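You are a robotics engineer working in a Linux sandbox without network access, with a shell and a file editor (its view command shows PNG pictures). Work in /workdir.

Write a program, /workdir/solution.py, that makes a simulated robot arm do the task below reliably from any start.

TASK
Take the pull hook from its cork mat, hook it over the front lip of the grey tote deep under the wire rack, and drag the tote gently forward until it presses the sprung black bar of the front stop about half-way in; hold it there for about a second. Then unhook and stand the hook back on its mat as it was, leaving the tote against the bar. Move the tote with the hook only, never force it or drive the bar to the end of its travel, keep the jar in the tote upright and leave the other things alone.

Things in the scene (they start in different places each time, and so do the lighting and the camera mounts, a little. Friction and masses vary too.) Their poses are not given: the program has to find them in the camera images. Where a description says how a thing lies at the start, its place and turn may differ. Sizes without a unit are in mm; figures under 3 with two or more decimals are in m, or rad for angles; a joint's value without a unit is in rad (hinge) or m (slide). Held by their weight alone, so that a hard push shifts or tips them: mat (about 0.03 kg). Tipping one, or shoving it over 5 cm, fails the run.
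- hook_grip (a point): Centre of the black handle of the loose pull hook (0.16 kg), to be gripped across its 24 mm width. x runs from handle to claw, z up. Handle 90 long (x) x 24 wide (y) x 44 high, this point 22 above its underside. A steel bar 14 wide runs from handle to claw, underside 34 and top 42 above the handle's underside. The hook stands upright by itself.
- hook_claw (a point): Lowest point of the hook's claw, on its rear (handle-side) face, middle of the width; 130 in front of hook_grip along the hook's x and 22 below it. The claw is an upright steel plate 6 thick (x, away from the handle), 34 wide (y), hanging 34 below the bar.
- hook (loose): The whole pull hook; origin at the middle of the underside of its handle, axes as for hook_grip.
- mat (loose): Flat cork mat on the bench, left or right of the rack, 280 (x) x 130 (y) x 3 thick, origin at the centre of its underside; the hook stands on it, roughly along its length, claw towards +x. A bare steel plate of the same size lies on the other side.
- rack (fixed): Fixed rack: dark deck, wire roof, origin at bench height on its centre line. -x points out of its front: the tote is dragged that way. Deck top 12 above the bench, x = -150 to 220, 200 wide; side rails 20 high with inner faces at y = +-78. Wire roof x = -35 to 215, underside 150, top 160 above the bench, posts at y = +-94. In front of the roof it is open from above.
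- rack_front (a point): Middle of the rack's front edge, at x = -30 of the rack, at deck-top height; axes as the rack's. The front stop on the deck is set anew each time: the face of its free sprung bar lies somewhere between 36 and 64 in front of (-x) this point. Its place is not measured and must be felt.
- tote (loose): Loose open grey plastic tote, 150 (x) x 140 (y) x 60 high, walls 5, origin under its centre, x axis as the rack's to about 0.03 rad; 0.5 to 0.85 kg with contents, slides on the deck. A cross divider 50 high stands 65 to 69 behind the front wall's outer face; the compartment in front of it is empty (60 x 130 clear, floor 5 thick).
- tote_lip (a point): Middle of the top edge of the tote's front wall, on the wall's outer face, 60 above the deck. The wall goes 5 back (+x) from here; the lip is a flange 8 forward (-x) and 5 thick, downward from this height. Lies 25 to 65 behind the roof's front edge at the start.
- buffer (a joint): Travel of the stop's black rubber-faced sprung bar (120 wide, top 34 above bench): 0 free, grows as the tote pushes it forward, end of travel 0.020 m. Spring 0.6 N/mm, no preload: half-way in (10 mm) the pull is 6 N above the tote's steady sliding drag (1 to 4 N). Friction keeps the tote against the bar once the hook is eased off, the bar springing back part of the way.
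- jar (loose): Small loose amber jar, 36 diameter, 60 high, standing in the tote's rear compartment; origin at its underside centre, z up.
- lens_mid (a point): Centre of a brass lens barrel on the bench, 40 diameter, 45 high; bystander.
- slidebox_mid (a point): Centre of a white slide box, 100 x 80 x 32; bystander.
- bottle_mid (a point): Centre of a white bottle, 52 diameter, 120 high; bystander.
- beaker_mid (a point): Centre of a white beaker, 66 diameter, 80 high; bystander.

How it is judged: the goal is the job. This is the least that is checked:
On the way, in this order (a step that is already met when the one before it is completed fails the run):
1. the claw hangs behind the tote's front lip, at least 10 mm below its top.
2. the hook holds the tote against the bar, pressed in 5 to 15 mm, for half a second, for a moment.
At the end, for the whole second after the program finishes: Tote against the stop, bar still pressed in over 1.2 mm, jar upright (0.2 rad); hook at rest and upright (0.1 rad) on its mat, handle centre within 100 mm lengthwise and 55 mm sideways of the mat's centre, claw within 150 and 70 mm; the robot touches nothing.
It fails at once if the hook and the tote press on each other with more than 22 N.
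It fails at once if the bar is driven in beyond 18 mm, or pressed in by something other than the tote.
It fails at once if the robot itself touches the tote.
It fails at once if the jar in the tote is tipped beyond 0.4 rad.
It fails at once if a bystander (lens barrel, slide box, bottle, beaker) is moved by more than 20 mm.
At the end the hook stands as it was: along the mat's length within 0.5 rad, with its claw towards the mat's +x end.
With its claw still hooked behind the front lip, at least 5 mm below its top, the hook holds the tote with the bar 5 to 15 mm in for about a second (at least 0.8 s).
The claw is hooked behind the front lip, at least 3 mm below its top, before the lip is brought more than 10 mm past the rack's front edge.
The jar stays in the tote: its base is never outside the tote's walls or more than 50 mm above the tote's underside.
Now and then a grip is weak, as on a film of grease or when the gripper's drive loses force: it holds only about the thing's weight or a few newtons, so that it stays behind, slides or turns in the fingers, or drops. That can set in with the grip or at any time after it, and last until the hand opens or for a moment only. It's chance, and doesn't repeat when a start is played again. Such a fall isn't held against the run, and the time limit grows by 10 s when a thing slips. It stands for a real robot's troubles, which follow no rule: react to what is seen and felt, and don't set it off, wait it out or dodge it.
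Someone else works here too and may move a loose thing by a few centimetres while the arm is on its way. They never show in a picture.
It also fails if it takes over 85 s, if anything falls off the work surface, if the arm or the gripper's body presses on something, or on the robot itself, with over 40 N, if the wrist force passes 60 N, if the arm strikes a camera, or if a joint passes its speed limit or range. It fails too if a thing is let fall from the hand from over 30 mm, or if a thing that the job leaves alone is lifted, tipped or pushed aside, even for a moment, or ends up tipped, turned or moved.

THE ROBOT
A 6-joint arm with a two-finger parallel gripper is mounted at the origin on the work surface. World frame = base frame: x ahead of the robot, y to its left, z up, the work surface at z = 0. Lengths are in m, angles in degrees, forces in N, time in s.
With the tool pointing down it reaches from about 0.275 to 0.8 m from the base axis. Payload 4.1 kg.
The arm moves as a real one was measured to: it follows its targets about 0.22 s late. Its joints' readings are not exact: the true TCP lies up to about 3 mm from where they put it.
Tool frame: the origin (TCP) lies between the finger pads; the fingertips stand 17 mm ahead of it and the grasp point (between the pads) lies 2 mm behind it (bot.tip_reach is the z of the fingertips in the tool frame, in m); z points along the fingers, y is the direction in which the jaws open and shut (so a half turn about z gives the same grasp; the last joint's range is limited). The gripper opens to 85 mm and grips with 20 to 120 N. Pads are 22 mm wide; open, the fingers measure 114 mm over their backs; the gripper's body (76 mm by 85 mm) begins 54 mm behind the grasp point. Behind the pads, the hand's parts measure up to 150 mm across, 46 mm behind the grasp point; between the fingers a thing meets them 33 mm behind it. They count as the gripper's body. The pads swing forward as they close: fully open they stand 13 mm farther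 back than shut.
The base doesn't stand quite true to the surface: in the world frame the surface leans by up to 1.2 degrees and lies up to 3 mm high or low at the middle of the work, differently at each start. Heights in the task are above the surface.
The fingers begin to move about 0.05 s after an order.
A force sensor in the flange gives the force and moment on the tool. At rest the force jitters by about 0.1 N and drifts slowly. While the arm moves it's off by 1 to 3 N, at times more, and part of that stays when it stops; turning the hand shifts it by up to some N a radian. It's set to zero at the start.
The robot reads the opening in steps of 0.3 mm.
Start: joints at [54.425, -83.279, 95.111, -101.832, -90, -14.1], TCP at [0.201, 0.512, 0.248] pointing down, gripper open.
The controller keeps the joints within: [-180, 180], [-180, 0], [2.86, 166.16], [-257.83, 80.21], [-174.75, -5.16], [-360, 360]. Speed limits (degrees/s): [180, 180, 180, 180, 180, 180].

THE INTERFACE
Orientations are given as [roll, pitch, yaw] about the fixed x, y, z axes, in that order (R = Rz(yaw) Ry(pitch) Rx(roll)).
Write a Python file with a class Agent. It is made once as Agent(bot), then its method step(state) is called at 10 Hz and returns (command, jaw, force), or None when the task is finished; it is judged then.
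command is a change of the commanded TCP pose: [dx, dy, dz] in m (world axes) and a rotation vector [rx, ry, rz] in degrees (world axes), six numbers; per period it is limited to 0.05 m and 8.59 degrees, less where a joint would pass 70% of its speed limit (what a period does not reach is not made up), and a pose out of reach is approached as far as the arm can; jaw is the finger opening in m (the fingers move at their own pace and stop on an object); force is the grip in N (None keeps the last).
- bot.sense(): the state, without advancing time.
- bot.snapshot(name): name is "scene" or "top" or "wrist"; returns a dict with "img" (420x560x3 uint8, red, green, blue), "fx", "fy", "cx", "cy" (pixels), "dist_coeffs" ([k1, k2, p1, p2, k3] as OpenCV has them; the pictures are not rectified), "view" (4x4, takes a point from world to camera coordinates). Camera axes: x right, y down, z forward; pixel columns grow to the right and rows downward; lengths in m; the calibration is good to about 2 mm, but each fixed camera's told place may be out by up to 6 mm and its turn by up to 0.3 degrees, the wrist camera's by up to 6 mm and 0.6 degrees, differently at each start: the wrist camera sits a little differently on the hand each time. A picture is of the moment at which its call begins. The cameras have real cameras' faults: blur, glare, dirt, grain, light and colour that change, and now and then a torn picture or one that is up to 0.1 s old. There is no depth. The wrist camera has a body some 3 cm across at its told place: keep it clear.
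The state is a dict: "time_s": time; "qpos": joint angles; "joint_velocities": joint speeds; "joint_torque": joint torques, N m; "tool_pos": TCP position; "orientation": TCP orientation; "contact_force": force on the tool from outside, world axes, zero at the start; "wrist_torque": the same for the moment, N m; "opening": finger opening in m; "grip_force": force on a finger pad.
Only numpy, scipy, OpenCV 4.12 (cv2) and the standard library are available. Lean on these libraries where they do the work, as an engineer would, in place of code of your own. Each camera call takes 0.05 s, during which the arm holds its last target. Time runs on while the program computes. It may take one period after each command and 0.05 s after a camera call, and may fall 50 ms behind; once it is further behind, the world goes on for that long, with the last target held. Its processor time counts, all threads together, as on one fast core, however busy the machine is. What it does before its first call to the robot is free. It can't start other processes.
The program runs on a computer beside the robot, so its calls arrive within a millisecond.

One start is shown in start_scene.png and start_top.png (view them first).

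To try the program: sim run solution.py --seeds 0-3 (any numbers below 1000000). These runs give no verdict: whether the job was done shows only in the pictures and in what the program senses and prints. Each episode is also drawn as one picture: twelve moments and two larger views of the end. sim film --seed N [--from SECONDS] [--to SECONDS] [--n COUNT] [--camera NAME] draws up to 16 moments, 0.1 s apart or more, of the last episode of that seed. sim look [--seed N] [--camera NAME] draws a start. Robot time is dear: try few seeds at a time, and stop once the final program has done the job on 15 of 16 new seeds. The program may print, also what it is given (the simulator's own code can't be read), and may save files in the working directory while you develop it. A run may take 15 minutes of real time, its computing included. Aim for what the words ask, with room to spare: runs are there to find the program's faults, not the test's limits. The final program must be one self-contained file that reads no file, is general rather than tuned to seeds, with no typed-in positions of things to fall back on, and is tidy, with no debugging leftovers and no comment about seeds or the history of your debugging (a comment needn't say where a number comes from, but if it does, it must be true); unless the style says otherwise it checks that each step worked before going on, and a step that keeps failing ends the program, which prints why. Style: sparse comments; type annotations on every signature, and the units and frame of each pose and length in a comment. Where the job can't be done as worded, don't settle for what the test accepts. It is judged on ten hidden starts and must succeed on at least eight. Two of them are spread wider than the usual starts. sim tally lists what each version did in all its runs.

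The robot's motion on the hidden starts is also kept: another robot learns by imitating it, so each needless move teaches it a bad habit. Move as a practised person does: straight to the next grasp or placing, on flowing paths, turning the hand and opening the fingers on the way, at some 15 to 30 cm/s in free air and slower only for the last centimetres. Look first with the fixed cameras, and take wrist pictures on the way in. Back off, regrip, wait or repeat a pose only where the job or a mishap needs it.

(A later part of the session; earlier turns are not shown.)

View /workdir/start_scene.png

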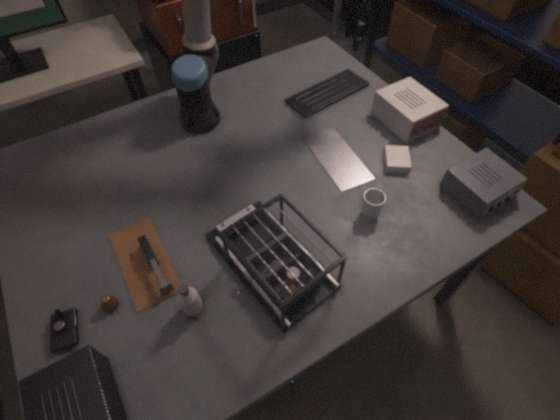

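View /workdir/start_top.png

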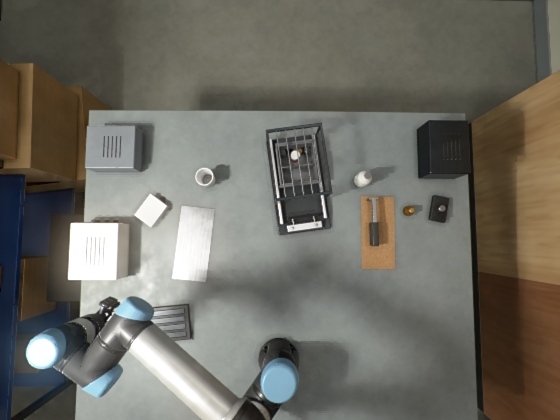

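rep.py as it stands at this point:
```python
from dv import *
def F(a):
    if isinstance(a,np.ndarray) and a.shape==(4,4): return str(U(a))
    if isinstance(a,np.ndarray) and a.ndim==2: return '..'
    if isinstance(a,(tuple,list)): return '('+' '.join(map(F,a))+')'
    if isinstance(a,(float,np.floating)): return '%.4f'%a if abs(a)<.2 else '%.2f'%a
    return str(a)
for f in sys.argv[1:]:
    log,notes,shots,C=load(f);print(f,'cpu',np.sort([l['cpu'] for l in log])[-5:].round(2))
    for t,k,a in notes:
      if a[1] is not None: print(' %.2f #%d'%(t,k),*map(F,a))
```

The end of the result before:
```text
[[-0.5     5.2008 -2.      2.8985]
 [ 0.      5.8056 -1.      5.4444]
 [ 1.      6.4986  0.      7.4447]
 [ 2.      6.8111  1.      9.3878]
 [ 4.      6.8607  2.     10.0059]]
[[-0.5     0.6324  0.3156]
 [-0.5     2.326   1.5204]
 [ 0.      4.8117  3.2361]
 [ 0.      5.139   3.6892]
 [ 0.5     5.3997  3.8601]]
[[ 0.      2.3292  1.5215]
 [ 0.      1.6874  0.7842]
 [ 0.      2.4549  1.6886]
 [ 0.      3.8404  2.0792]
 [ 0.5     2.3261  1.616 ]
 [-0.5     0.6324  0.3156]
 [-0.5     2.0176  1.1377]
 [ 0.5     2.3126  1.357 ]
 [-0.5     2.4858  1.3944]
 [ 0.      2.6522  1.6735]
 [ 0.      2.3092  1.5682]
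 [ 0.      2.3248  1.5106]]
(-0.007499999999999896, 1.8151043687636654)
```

```bash
cd /workdir && export OPENBLAS_NUM_THREADS=1 && mv data/r_* data/o/; (cat dev.py; cat <<'E'

_C=Agent
class Agent(_C):
    def see_tote(s):
        r=super().see_tote()
        if not hasattr(s,'once'): s.once=1;s.lip-=.033
        return r
E
) > hack.py; sim run hack.py --seeds 2002; python3 rep.py data/r_* | grep -E 'lip|held|felt|grip'| cut -c1-120
```

```text
seed 2002: ran (25.27 s, 0.23 s of it while the program computed)
  peaks (forces smoothed over 0.04 s; joint_speed as a share of its limit): {'wrist_N': 10.25, 'joint_speed': 0.33}
  printed:
    /workdir/data/r_21047_126288.pkl
    7.6 s: the hook knocked against something
    17.0 s: held the tote 9 mm past the felt touch of the bar, pulling 7.2 N
    23.9 s: done; the hook stands 55 mm along and 7 mm across from the mat's centre, turned -0.13 rad
    END pressed-in mm 7.0 hook on mat [-55.  -7.  -7.]
seed 2002 drawn, picture: /workdir/pics/film_69_2002.png
1 run
 4.03 #6 grip [-0.1  0.  -0.4 -0.   0.   0. ] [ 0.9  0.1  0.3  0.1 -0.   0. ] 0.92
 5.58 #9 lip 0.0285 2.89
 9.97 #17 lip 0.0285 2.94
 9.97 #18 lip 0.0285 2.91
 17.02 #36 felt .. 0.0665 0.0669 7.20
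 20.43 #42 lip -0.0785 3.38
```

```bash
cd /workdir && md5sum solution.py; sim run solution.py --seeds 3000-3003 | grep -v drawn
```

```text
87595afe164ffba35ef1c655258b74da  solution.py
seed 3000: ran (24.52 s, 0.23 s of it while the program computed)
  peaks (forces smoothed over 0.04 s; joint_speed as a share of its limit): {'wrist_N': 9.12, 'joint_speed': 0.3}
  printed:
    15.3 s: held the tote 10 mm past the felt touch of the bar, pulling 6.9 N
    23.2 s: done; the hook stands 34 mm along and 9 mm across from the mat's centre, turned 0.06 rad
seed 3001: ran (22.07 s, 0.23 s of it while the program computed)
  peaks (forces smoothed over 0.04 s; joint_speed as a share of its limit): {'wrist_N': 9.5, 'joint_speed': 0.28}
  printed:
    13.2 s: held the tote 10 mm past the felt touch of the bar, pulling 8.2 N
    20.7 s: done; the hook stands 27 mm along and 12 mm across from the mat's centre, turned -0.12 rad
seed 3002: ran (21.98 s, 0.28 s of it while the program computed)
  peaks (forces smoothed over 0.04 s; joint_speed as a share of its limit): {'wrist_N': 11.03, 'joint_speed': 0.31}
  printed:
    13.2 s: held the tote 10 mm past the felt touch of the bar, pulling 8.5 N
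    20.6 s: done; the hook stands 61 mm along and 20 mm across from the mat's centre, turned -0.08 rad
seed 3003: ran (22.74 s, 0.24 s of it while the program computed)
  peaks (forces smoothed over 0.04 s; joint_speed as a share of its limit): {'wrist_N': 11.0, 'joint_speed': 0.27}
  printed:
    14.3 s: held the tote 10 mm past the felt touch of the bar, pulling 7.8 N
    21.4 s: done; the hook stands 35 mm along and 21 mm across from the mat's centre, turned -0.11 rad
4 run
```

```bash
cd /workdir && sim run solution.py --seeds 3004-3007 | grep -v drawn
```

```text
seed 3004: ran (26.1 s, 0.25 s of it while the program computed)
  peaks (forces smoothed over 0.04 s; joint_speed as a share of its limit): {'wrist_N': 9.28, 'joint_speed': 0.62}
  printed:
    16.1 s: held the tote 10 mm past the felt touch of the bar, pulling 7.6 N
    24.8 s: done; the hook stands 25 mm along and 19 mm across from the mat's centre, turned -0.05 rad
seed 3005: ran (23.8 s, 0.25 s of it while the program computed)
  peaks (forces smoothed over 0.04 s; joint_speed as a share of its limit): {'wrist_N': 10.35, 'joint_speed': 0.3}
  printed:
    5.9 s: the grip weakened at lift-off
    15.2 s: held the tote 10 mm past the felt touch of the bar, pulling 7.9 N
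    22.4 s: done; the hook stands 35 mm along and 19 mm across from the mat's centre, turned 0.00 rad
seed 3006: ran (21.81 s, 0.26 s of it while the program computed)
  peaks (forces smoothed over 0.04 s; joint_speed as a share of its limit): {'wrist_N': 9.94, 'joint_speed': 0.22}
  printed:
    13.0 s: held the tote 10 mm past the felt touch of the bar, pulling 8.2 N
    20.5 s: done; the hook stands 27 mm along and 14 mm across from the mat's centre, turned 0.07 rad
seed 3007: ran (21.91 s, 0.26 s of it while the program computed)
  peaks (forces smoothed over 0.04 s; joint_speed as a share of its limit): {'wrist_N': 9.44, 'joint_speed': 0.23}
  printed:
    13.2 s: held the tote 10 mm past the felt touch of the bar, pulling 7.2 N
    20.6 s: done; the hook stands 47 mm along and 19 mm across from the mat's centre, turned 0.12 rad
4 run
```

```bash
cd /workdir && sim run solution.py --seeds 3008-3011 | grep -v drawn
```

```text
seed 3008: ran (22.55 s, 0.25 s of it while the program computed)
  peaks (forces smoothed over 0.04 s; joint_speed as a share of its limit): {'wrist_N': 9.07, 'joint_speed': 0.26}
  printed:
    13.7 s: held the tote 10 mm past the felt touch of the bar, pulling 7.5 N
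    21.2 s: done; the hook stands 26 mm along and 13 mm across from the mat's centre, turned 0.00 rad
seed 3009: ran (26.57 s, 0.27 s of it while the program computed)
  peaks (forces smoothed over 0.04 s; joint_speed as a share of its limit): {'wrist_N': 9.15, 'joint_speed': 0.56}
  printed:
    16.2 s: held the tote 10 mm past the felt touch of the bar, pulling 7.7 N
    25.2 s: done; the hook stands 55 mm along and 21 mm across from the mat's centre, turned 0.11 rad
seed 3010: ran (24.74 s, 0.24 s of it while the program computed)
  peaks (forces smoothed over 0.04 s; joint_speed as a share of its limit): {'wrist_N': 8.66, 'joint_speed': 0.61}
  printed:
    14.6 s: held the tote 10 mm past the felt touch of the bar, pulling 7.2 N
    23.4 s: done; the hook stands 39 mm along and 10 mm across from the mat's centre, turned -0.12 rad
seed 3011: ran (22.6 s, 0.25 s of it while the program computed)
  peaks (forces smoothed over 0.04 s; joint_speed as a share of its limit): {'wrist_N': 10.02, 'joint_speed': 0.28}
  printed:
    13.4 s: held the tote 10 mm past the felt touch of the bar, pulling 7.7 N
    21.2 s: done; the hook stands 26 mm along and 8 mm across from the mat's centre, turned 0.07 rad
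4 run
```

```bash
cd /workdir && sim run solution.py --seeds 3012-3015 | grep -v drawn; ls pics/film_*_30??.png; python3 - <<'E'
import cv2,glob,numpy as np
F=sorted(glob.glob('/workdir/pics/film_*_30[01]?.png'),key=lambda f:f[-8:]);ims=[]
for f in F:
    im=cv2.imread(f)[675:,600:][90:330,110:450];im=cv2.resize(im,None,fx=1.45,fy=1.45,interpolation=cv2.INTER_CUBIC);cv2.putText(im,f[-8:-4],(5,20),0,.7,(0,255,255),2);ims.append(im)
cv2.imwrite('/workdir/pics/a.png',np.vstack([np.hstack(ims[i:i+4]) for i in range(0,16,4)]))
E
```

View /workdir/pics/a.png

```text
seed 3012: ran (22.15 s, 0.25 s of it while the program computed)
  peaks (forces smoothed over 0.04 s; joint_speed as a share of its limit): {'wrist_N': 13.25, 'joint_speed': 0.33}
  printed:
    13.8 s: held the tote 10 mm past the felt touch of the bar, pulling 7.9 N
    20.8 s: done; the hook stands 27 mm along and 9 mm across from the mat's centre, turned 0.10 rad
seed 3013: ran (21.57 s, 0.28 s of it while the program computed)
  peaks (forces smoothed over 0.04 s; joint_speed as a share of its limit): {'wrist_N': 7.77, 'joint_speed': 0.24}
  printed:
    12.7 s: held the tote 9 mm past the felt touch of the bar, pulling 8.0 N
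    20.2 s: done; the hook stands 35 mm along and 19 mm across from the mat's centre, turned -0.01 rad
seed 3014: ran (24.18 s, 0.23 s of it while the program computed)
  peaks (forces smoothed over 0.04 s; joint_speed as a share of its limit): {'wrist_N': 10.2, 'joint_speed': 0.4}
  printed:
    15.1 s: held the tote 10 mm past the felt touch of the bar, pulling 8.1 N
    22.8 s: done; the hook stands 31 mm along and 5 mm across from the mat's centre, turned 0.12 rad
seed 3015: ran (32.75 s, 0.25 s of it while the program computed)
  peaks (forces smoothed over 0.04 s; joint_speed as a share of its limit): {'wrist_N': 9.61, 'joint_speed': 0.51}
  printed:
    6.8 s: the grip weakened at lift-off
    23.1 s: held the tote 10 mm past the felt touch of the bar, pulling 8.4 N
    31.4 s: done; the hook stands 26 mm along and 20 mm across from the mat's centre, turned 0.07 rad
4 run
pics/film_73_3000.png
pics/film_73_3001.png
pics/film_73_3002.png
pics/film_73_3003.png
pics/film_77_3004.png
pics/film_77_3005.png
pics/film_77_3006.png
pics/film_77_3007.png
pics/film_81_3008.png
pics/film_81_3009.png
pics/film_81_3010.png
pics/film_81_3011.png
pics/film_85_3012.png
pics/film_85_3013.png
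pics/film_85_3014.png
pics/film_85_3015.png
```

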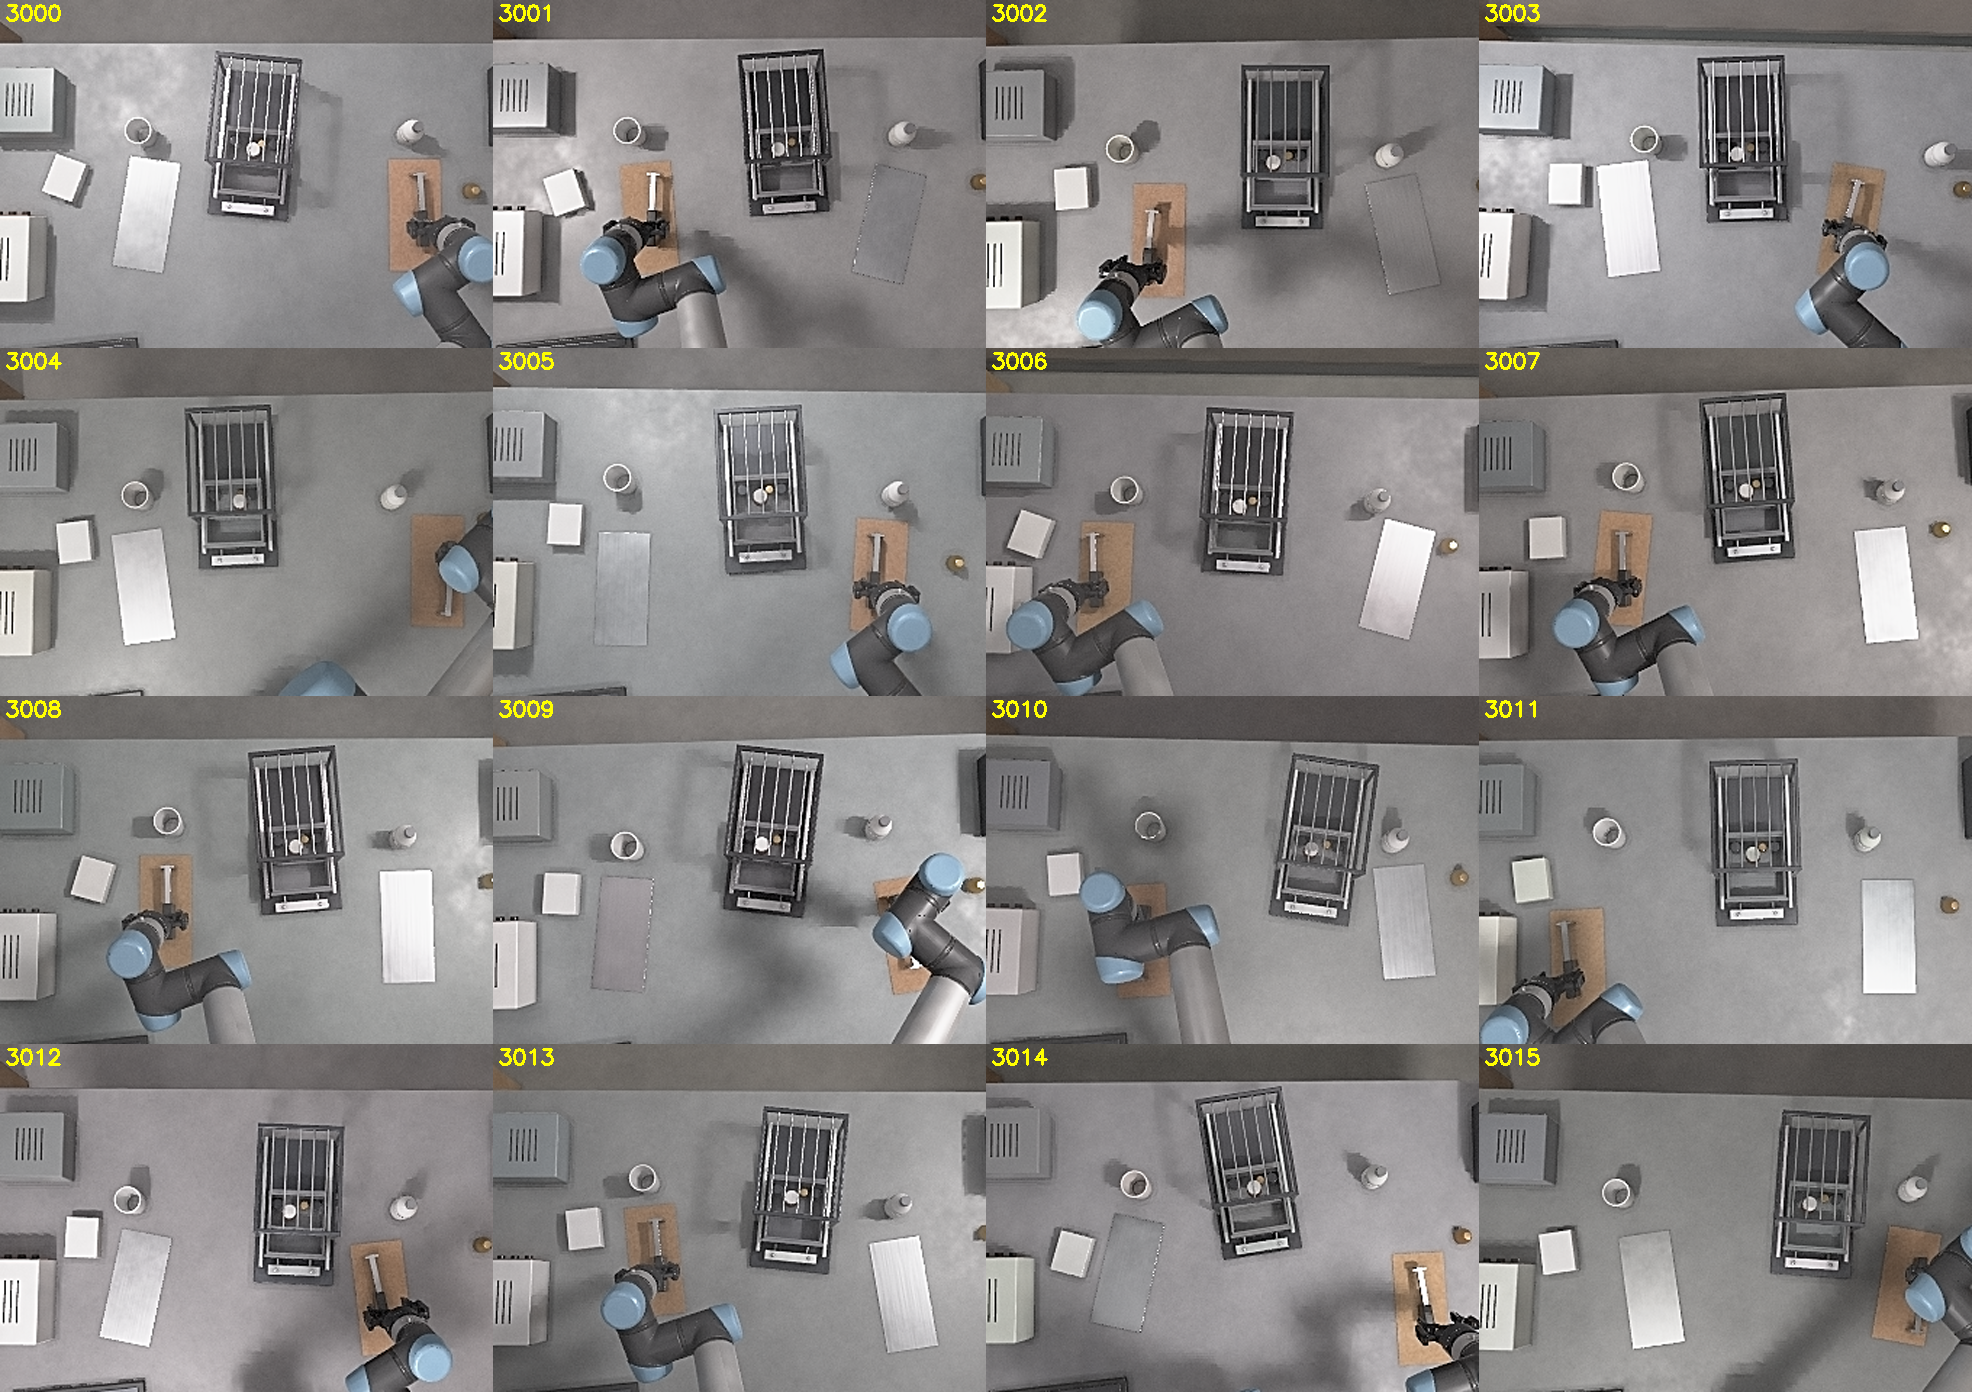

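```bash
cd /workdir && python3 - <<'E'
import cv2,glob,numpy as np
F=sorted(glob.glob('/workdir/pics/film_*_30[01]?.png'),key=lambda f:f[-8:]);ims=[]
for f in F:
    im=cv2.resize(cv2.imread(f)[675:,:600],(400,300),interpolation=cv2.INTER_AREA);cv2.putText(im,f[-8:-4],(5,35),0,.7,(0,255,255),2);ims.append(im)
cv2.imwrite('/workdir/pics/a.png',np.vstack([np.hstack(ims[i:i+4]) for i in range(0,16,4)]))
E
sim tally; md5sum solution.py; wc -l solution.py; grep -n -i -E 'seed|note\(|debug|open\(|pickle' solution.py; grep -n '^import\|^from' solution.py
```

View /workdir/pics/a.png

```text
versions 1-9: 40 runs
version 10, hack.py: 2 runs, on seeds 1,5; peak wrist force 60 N, highest fall 41 mm, largest shift of a thing to be left alone 0 mm
version 11, hack.py: 1 runs, on seeds 1; peak wrist force 13 N, highest fall 35 mm, largest shift of a thing to be left alone 0 mm
version 12, dev.py: 4 runs, on seeds 30-33; peak wrist force 18 N, highest fall 0 mm, largest shift of a thing to be left alone 0 mm
version 13, dev.py: 4 runs, on seeds 40-43; peak wrist force 15 N, highest fall 0 mm, largest shift of a thing to be left alone 0 mm
version 14, dev.py: 4 runs, on seeds 50-53; peak wrist force 14 N, highest fall 0 mm, largest shift of a thing to be left alone 0 mm
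version 15, hack.py: 2 runs, on seeds 60-61; peak wrist force 10 N, highest fall 0 mm, largest shift of a thing to be left alone 0 mm
version 16, solution.py: 4 runs, on seeds 1000-1003; peak wrist force 11 N, highest fall 0 mm, largest shift of a thing to be left alone 0 mm
version 17, dev.py: 1 runs, on seeds 1000; peak wrist force 0 N, highest fall 0 mm, largest shift of a thing to be left alone 0 mm
version 18, solution.py: 5 runs, on seeds 1000,2000-2003; peak wrist force 11 N, highest fall 1 mm, largest shift of a thing to be left alone 0 mm
version 19, hack.py: 1 runs, on seeds 2002; peak wrist force 8 N, highest fall 0 mm, largest shift of a thing to be left alone 0 mm
version 20, hack.py: 1 runs, on seeds 2002; peak wrist force 10 N, highest fall 0 mm, largest shift of a thing to be left alone 0 mm
version 21, solution.py as it stands: 16 runs, on seeds 3000-3015; peak wrist force 13 N, highest fall 0 mm, largest shift of a thing to be left alone 0 mm
87595afe164ffba35ef1c655258b74da  solution.py
1136 solution.py
7:import itertools
8:from typing import Any, Iterator, Optional, Sequence
10:import cv2
11:import numpy as np
12:from scipy.spatial.transform import Rotation
```

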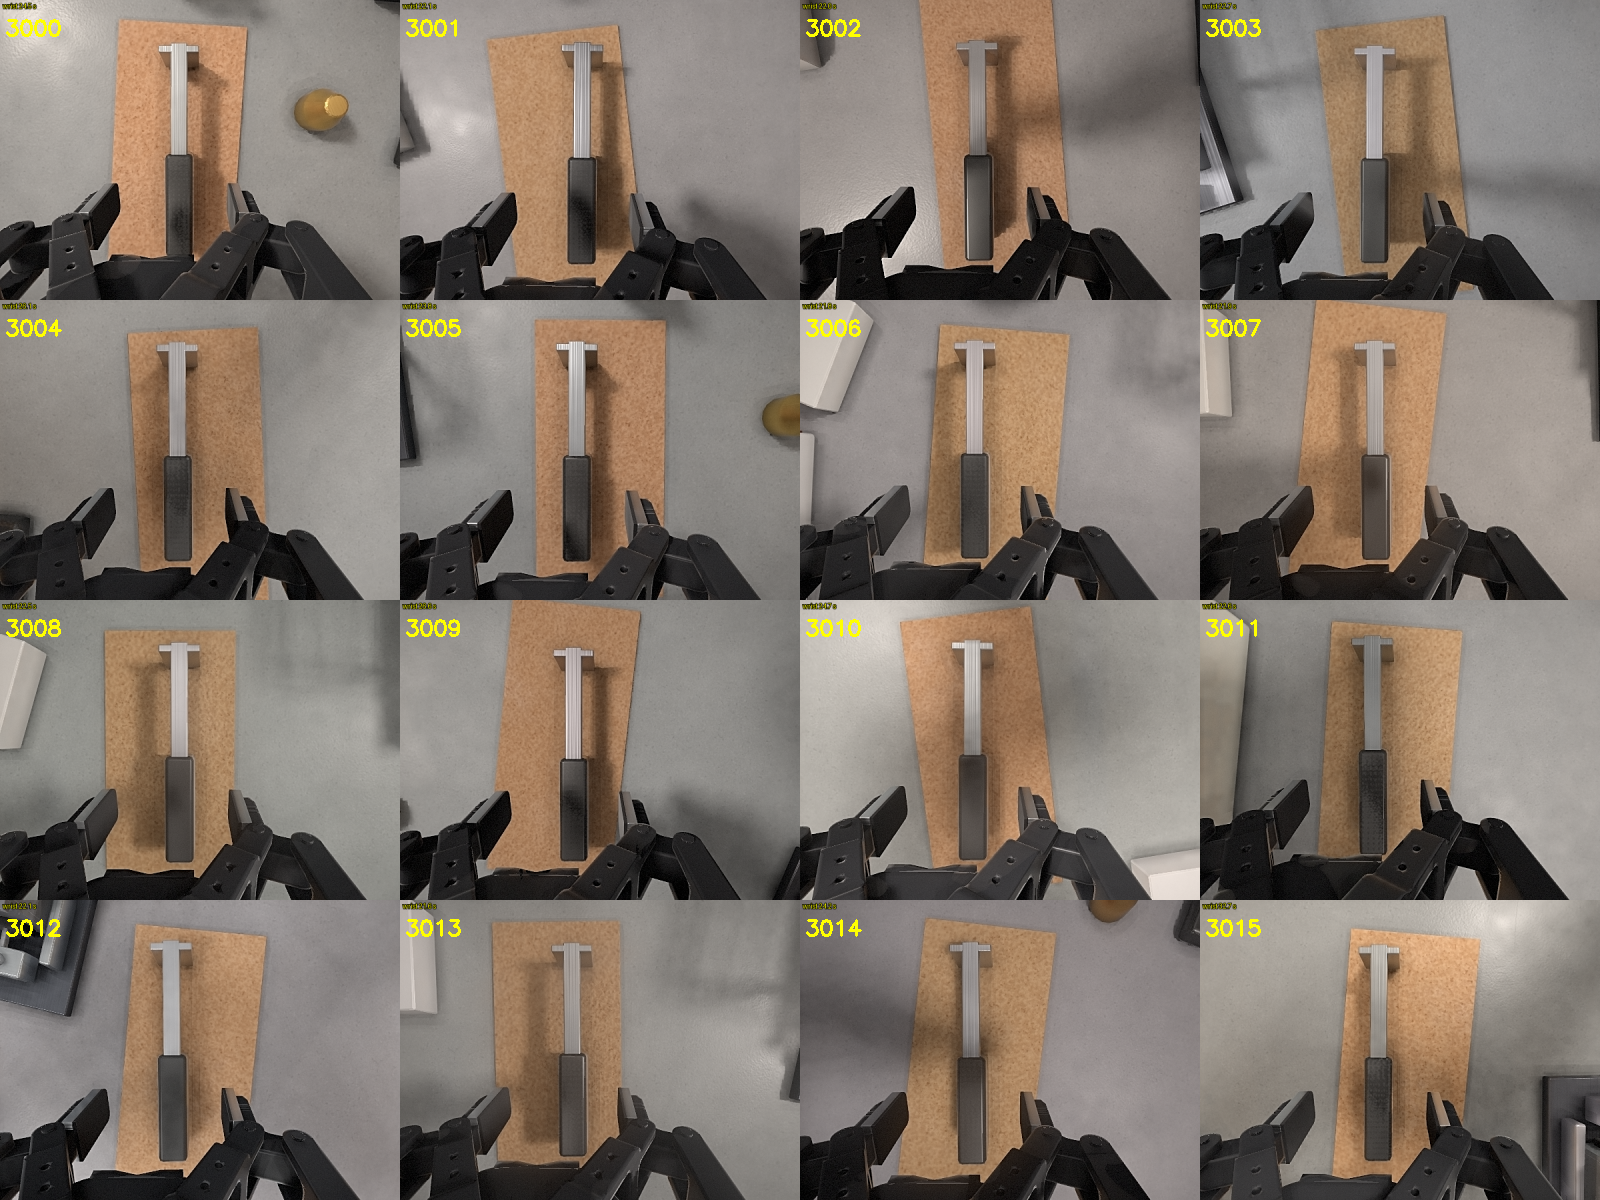

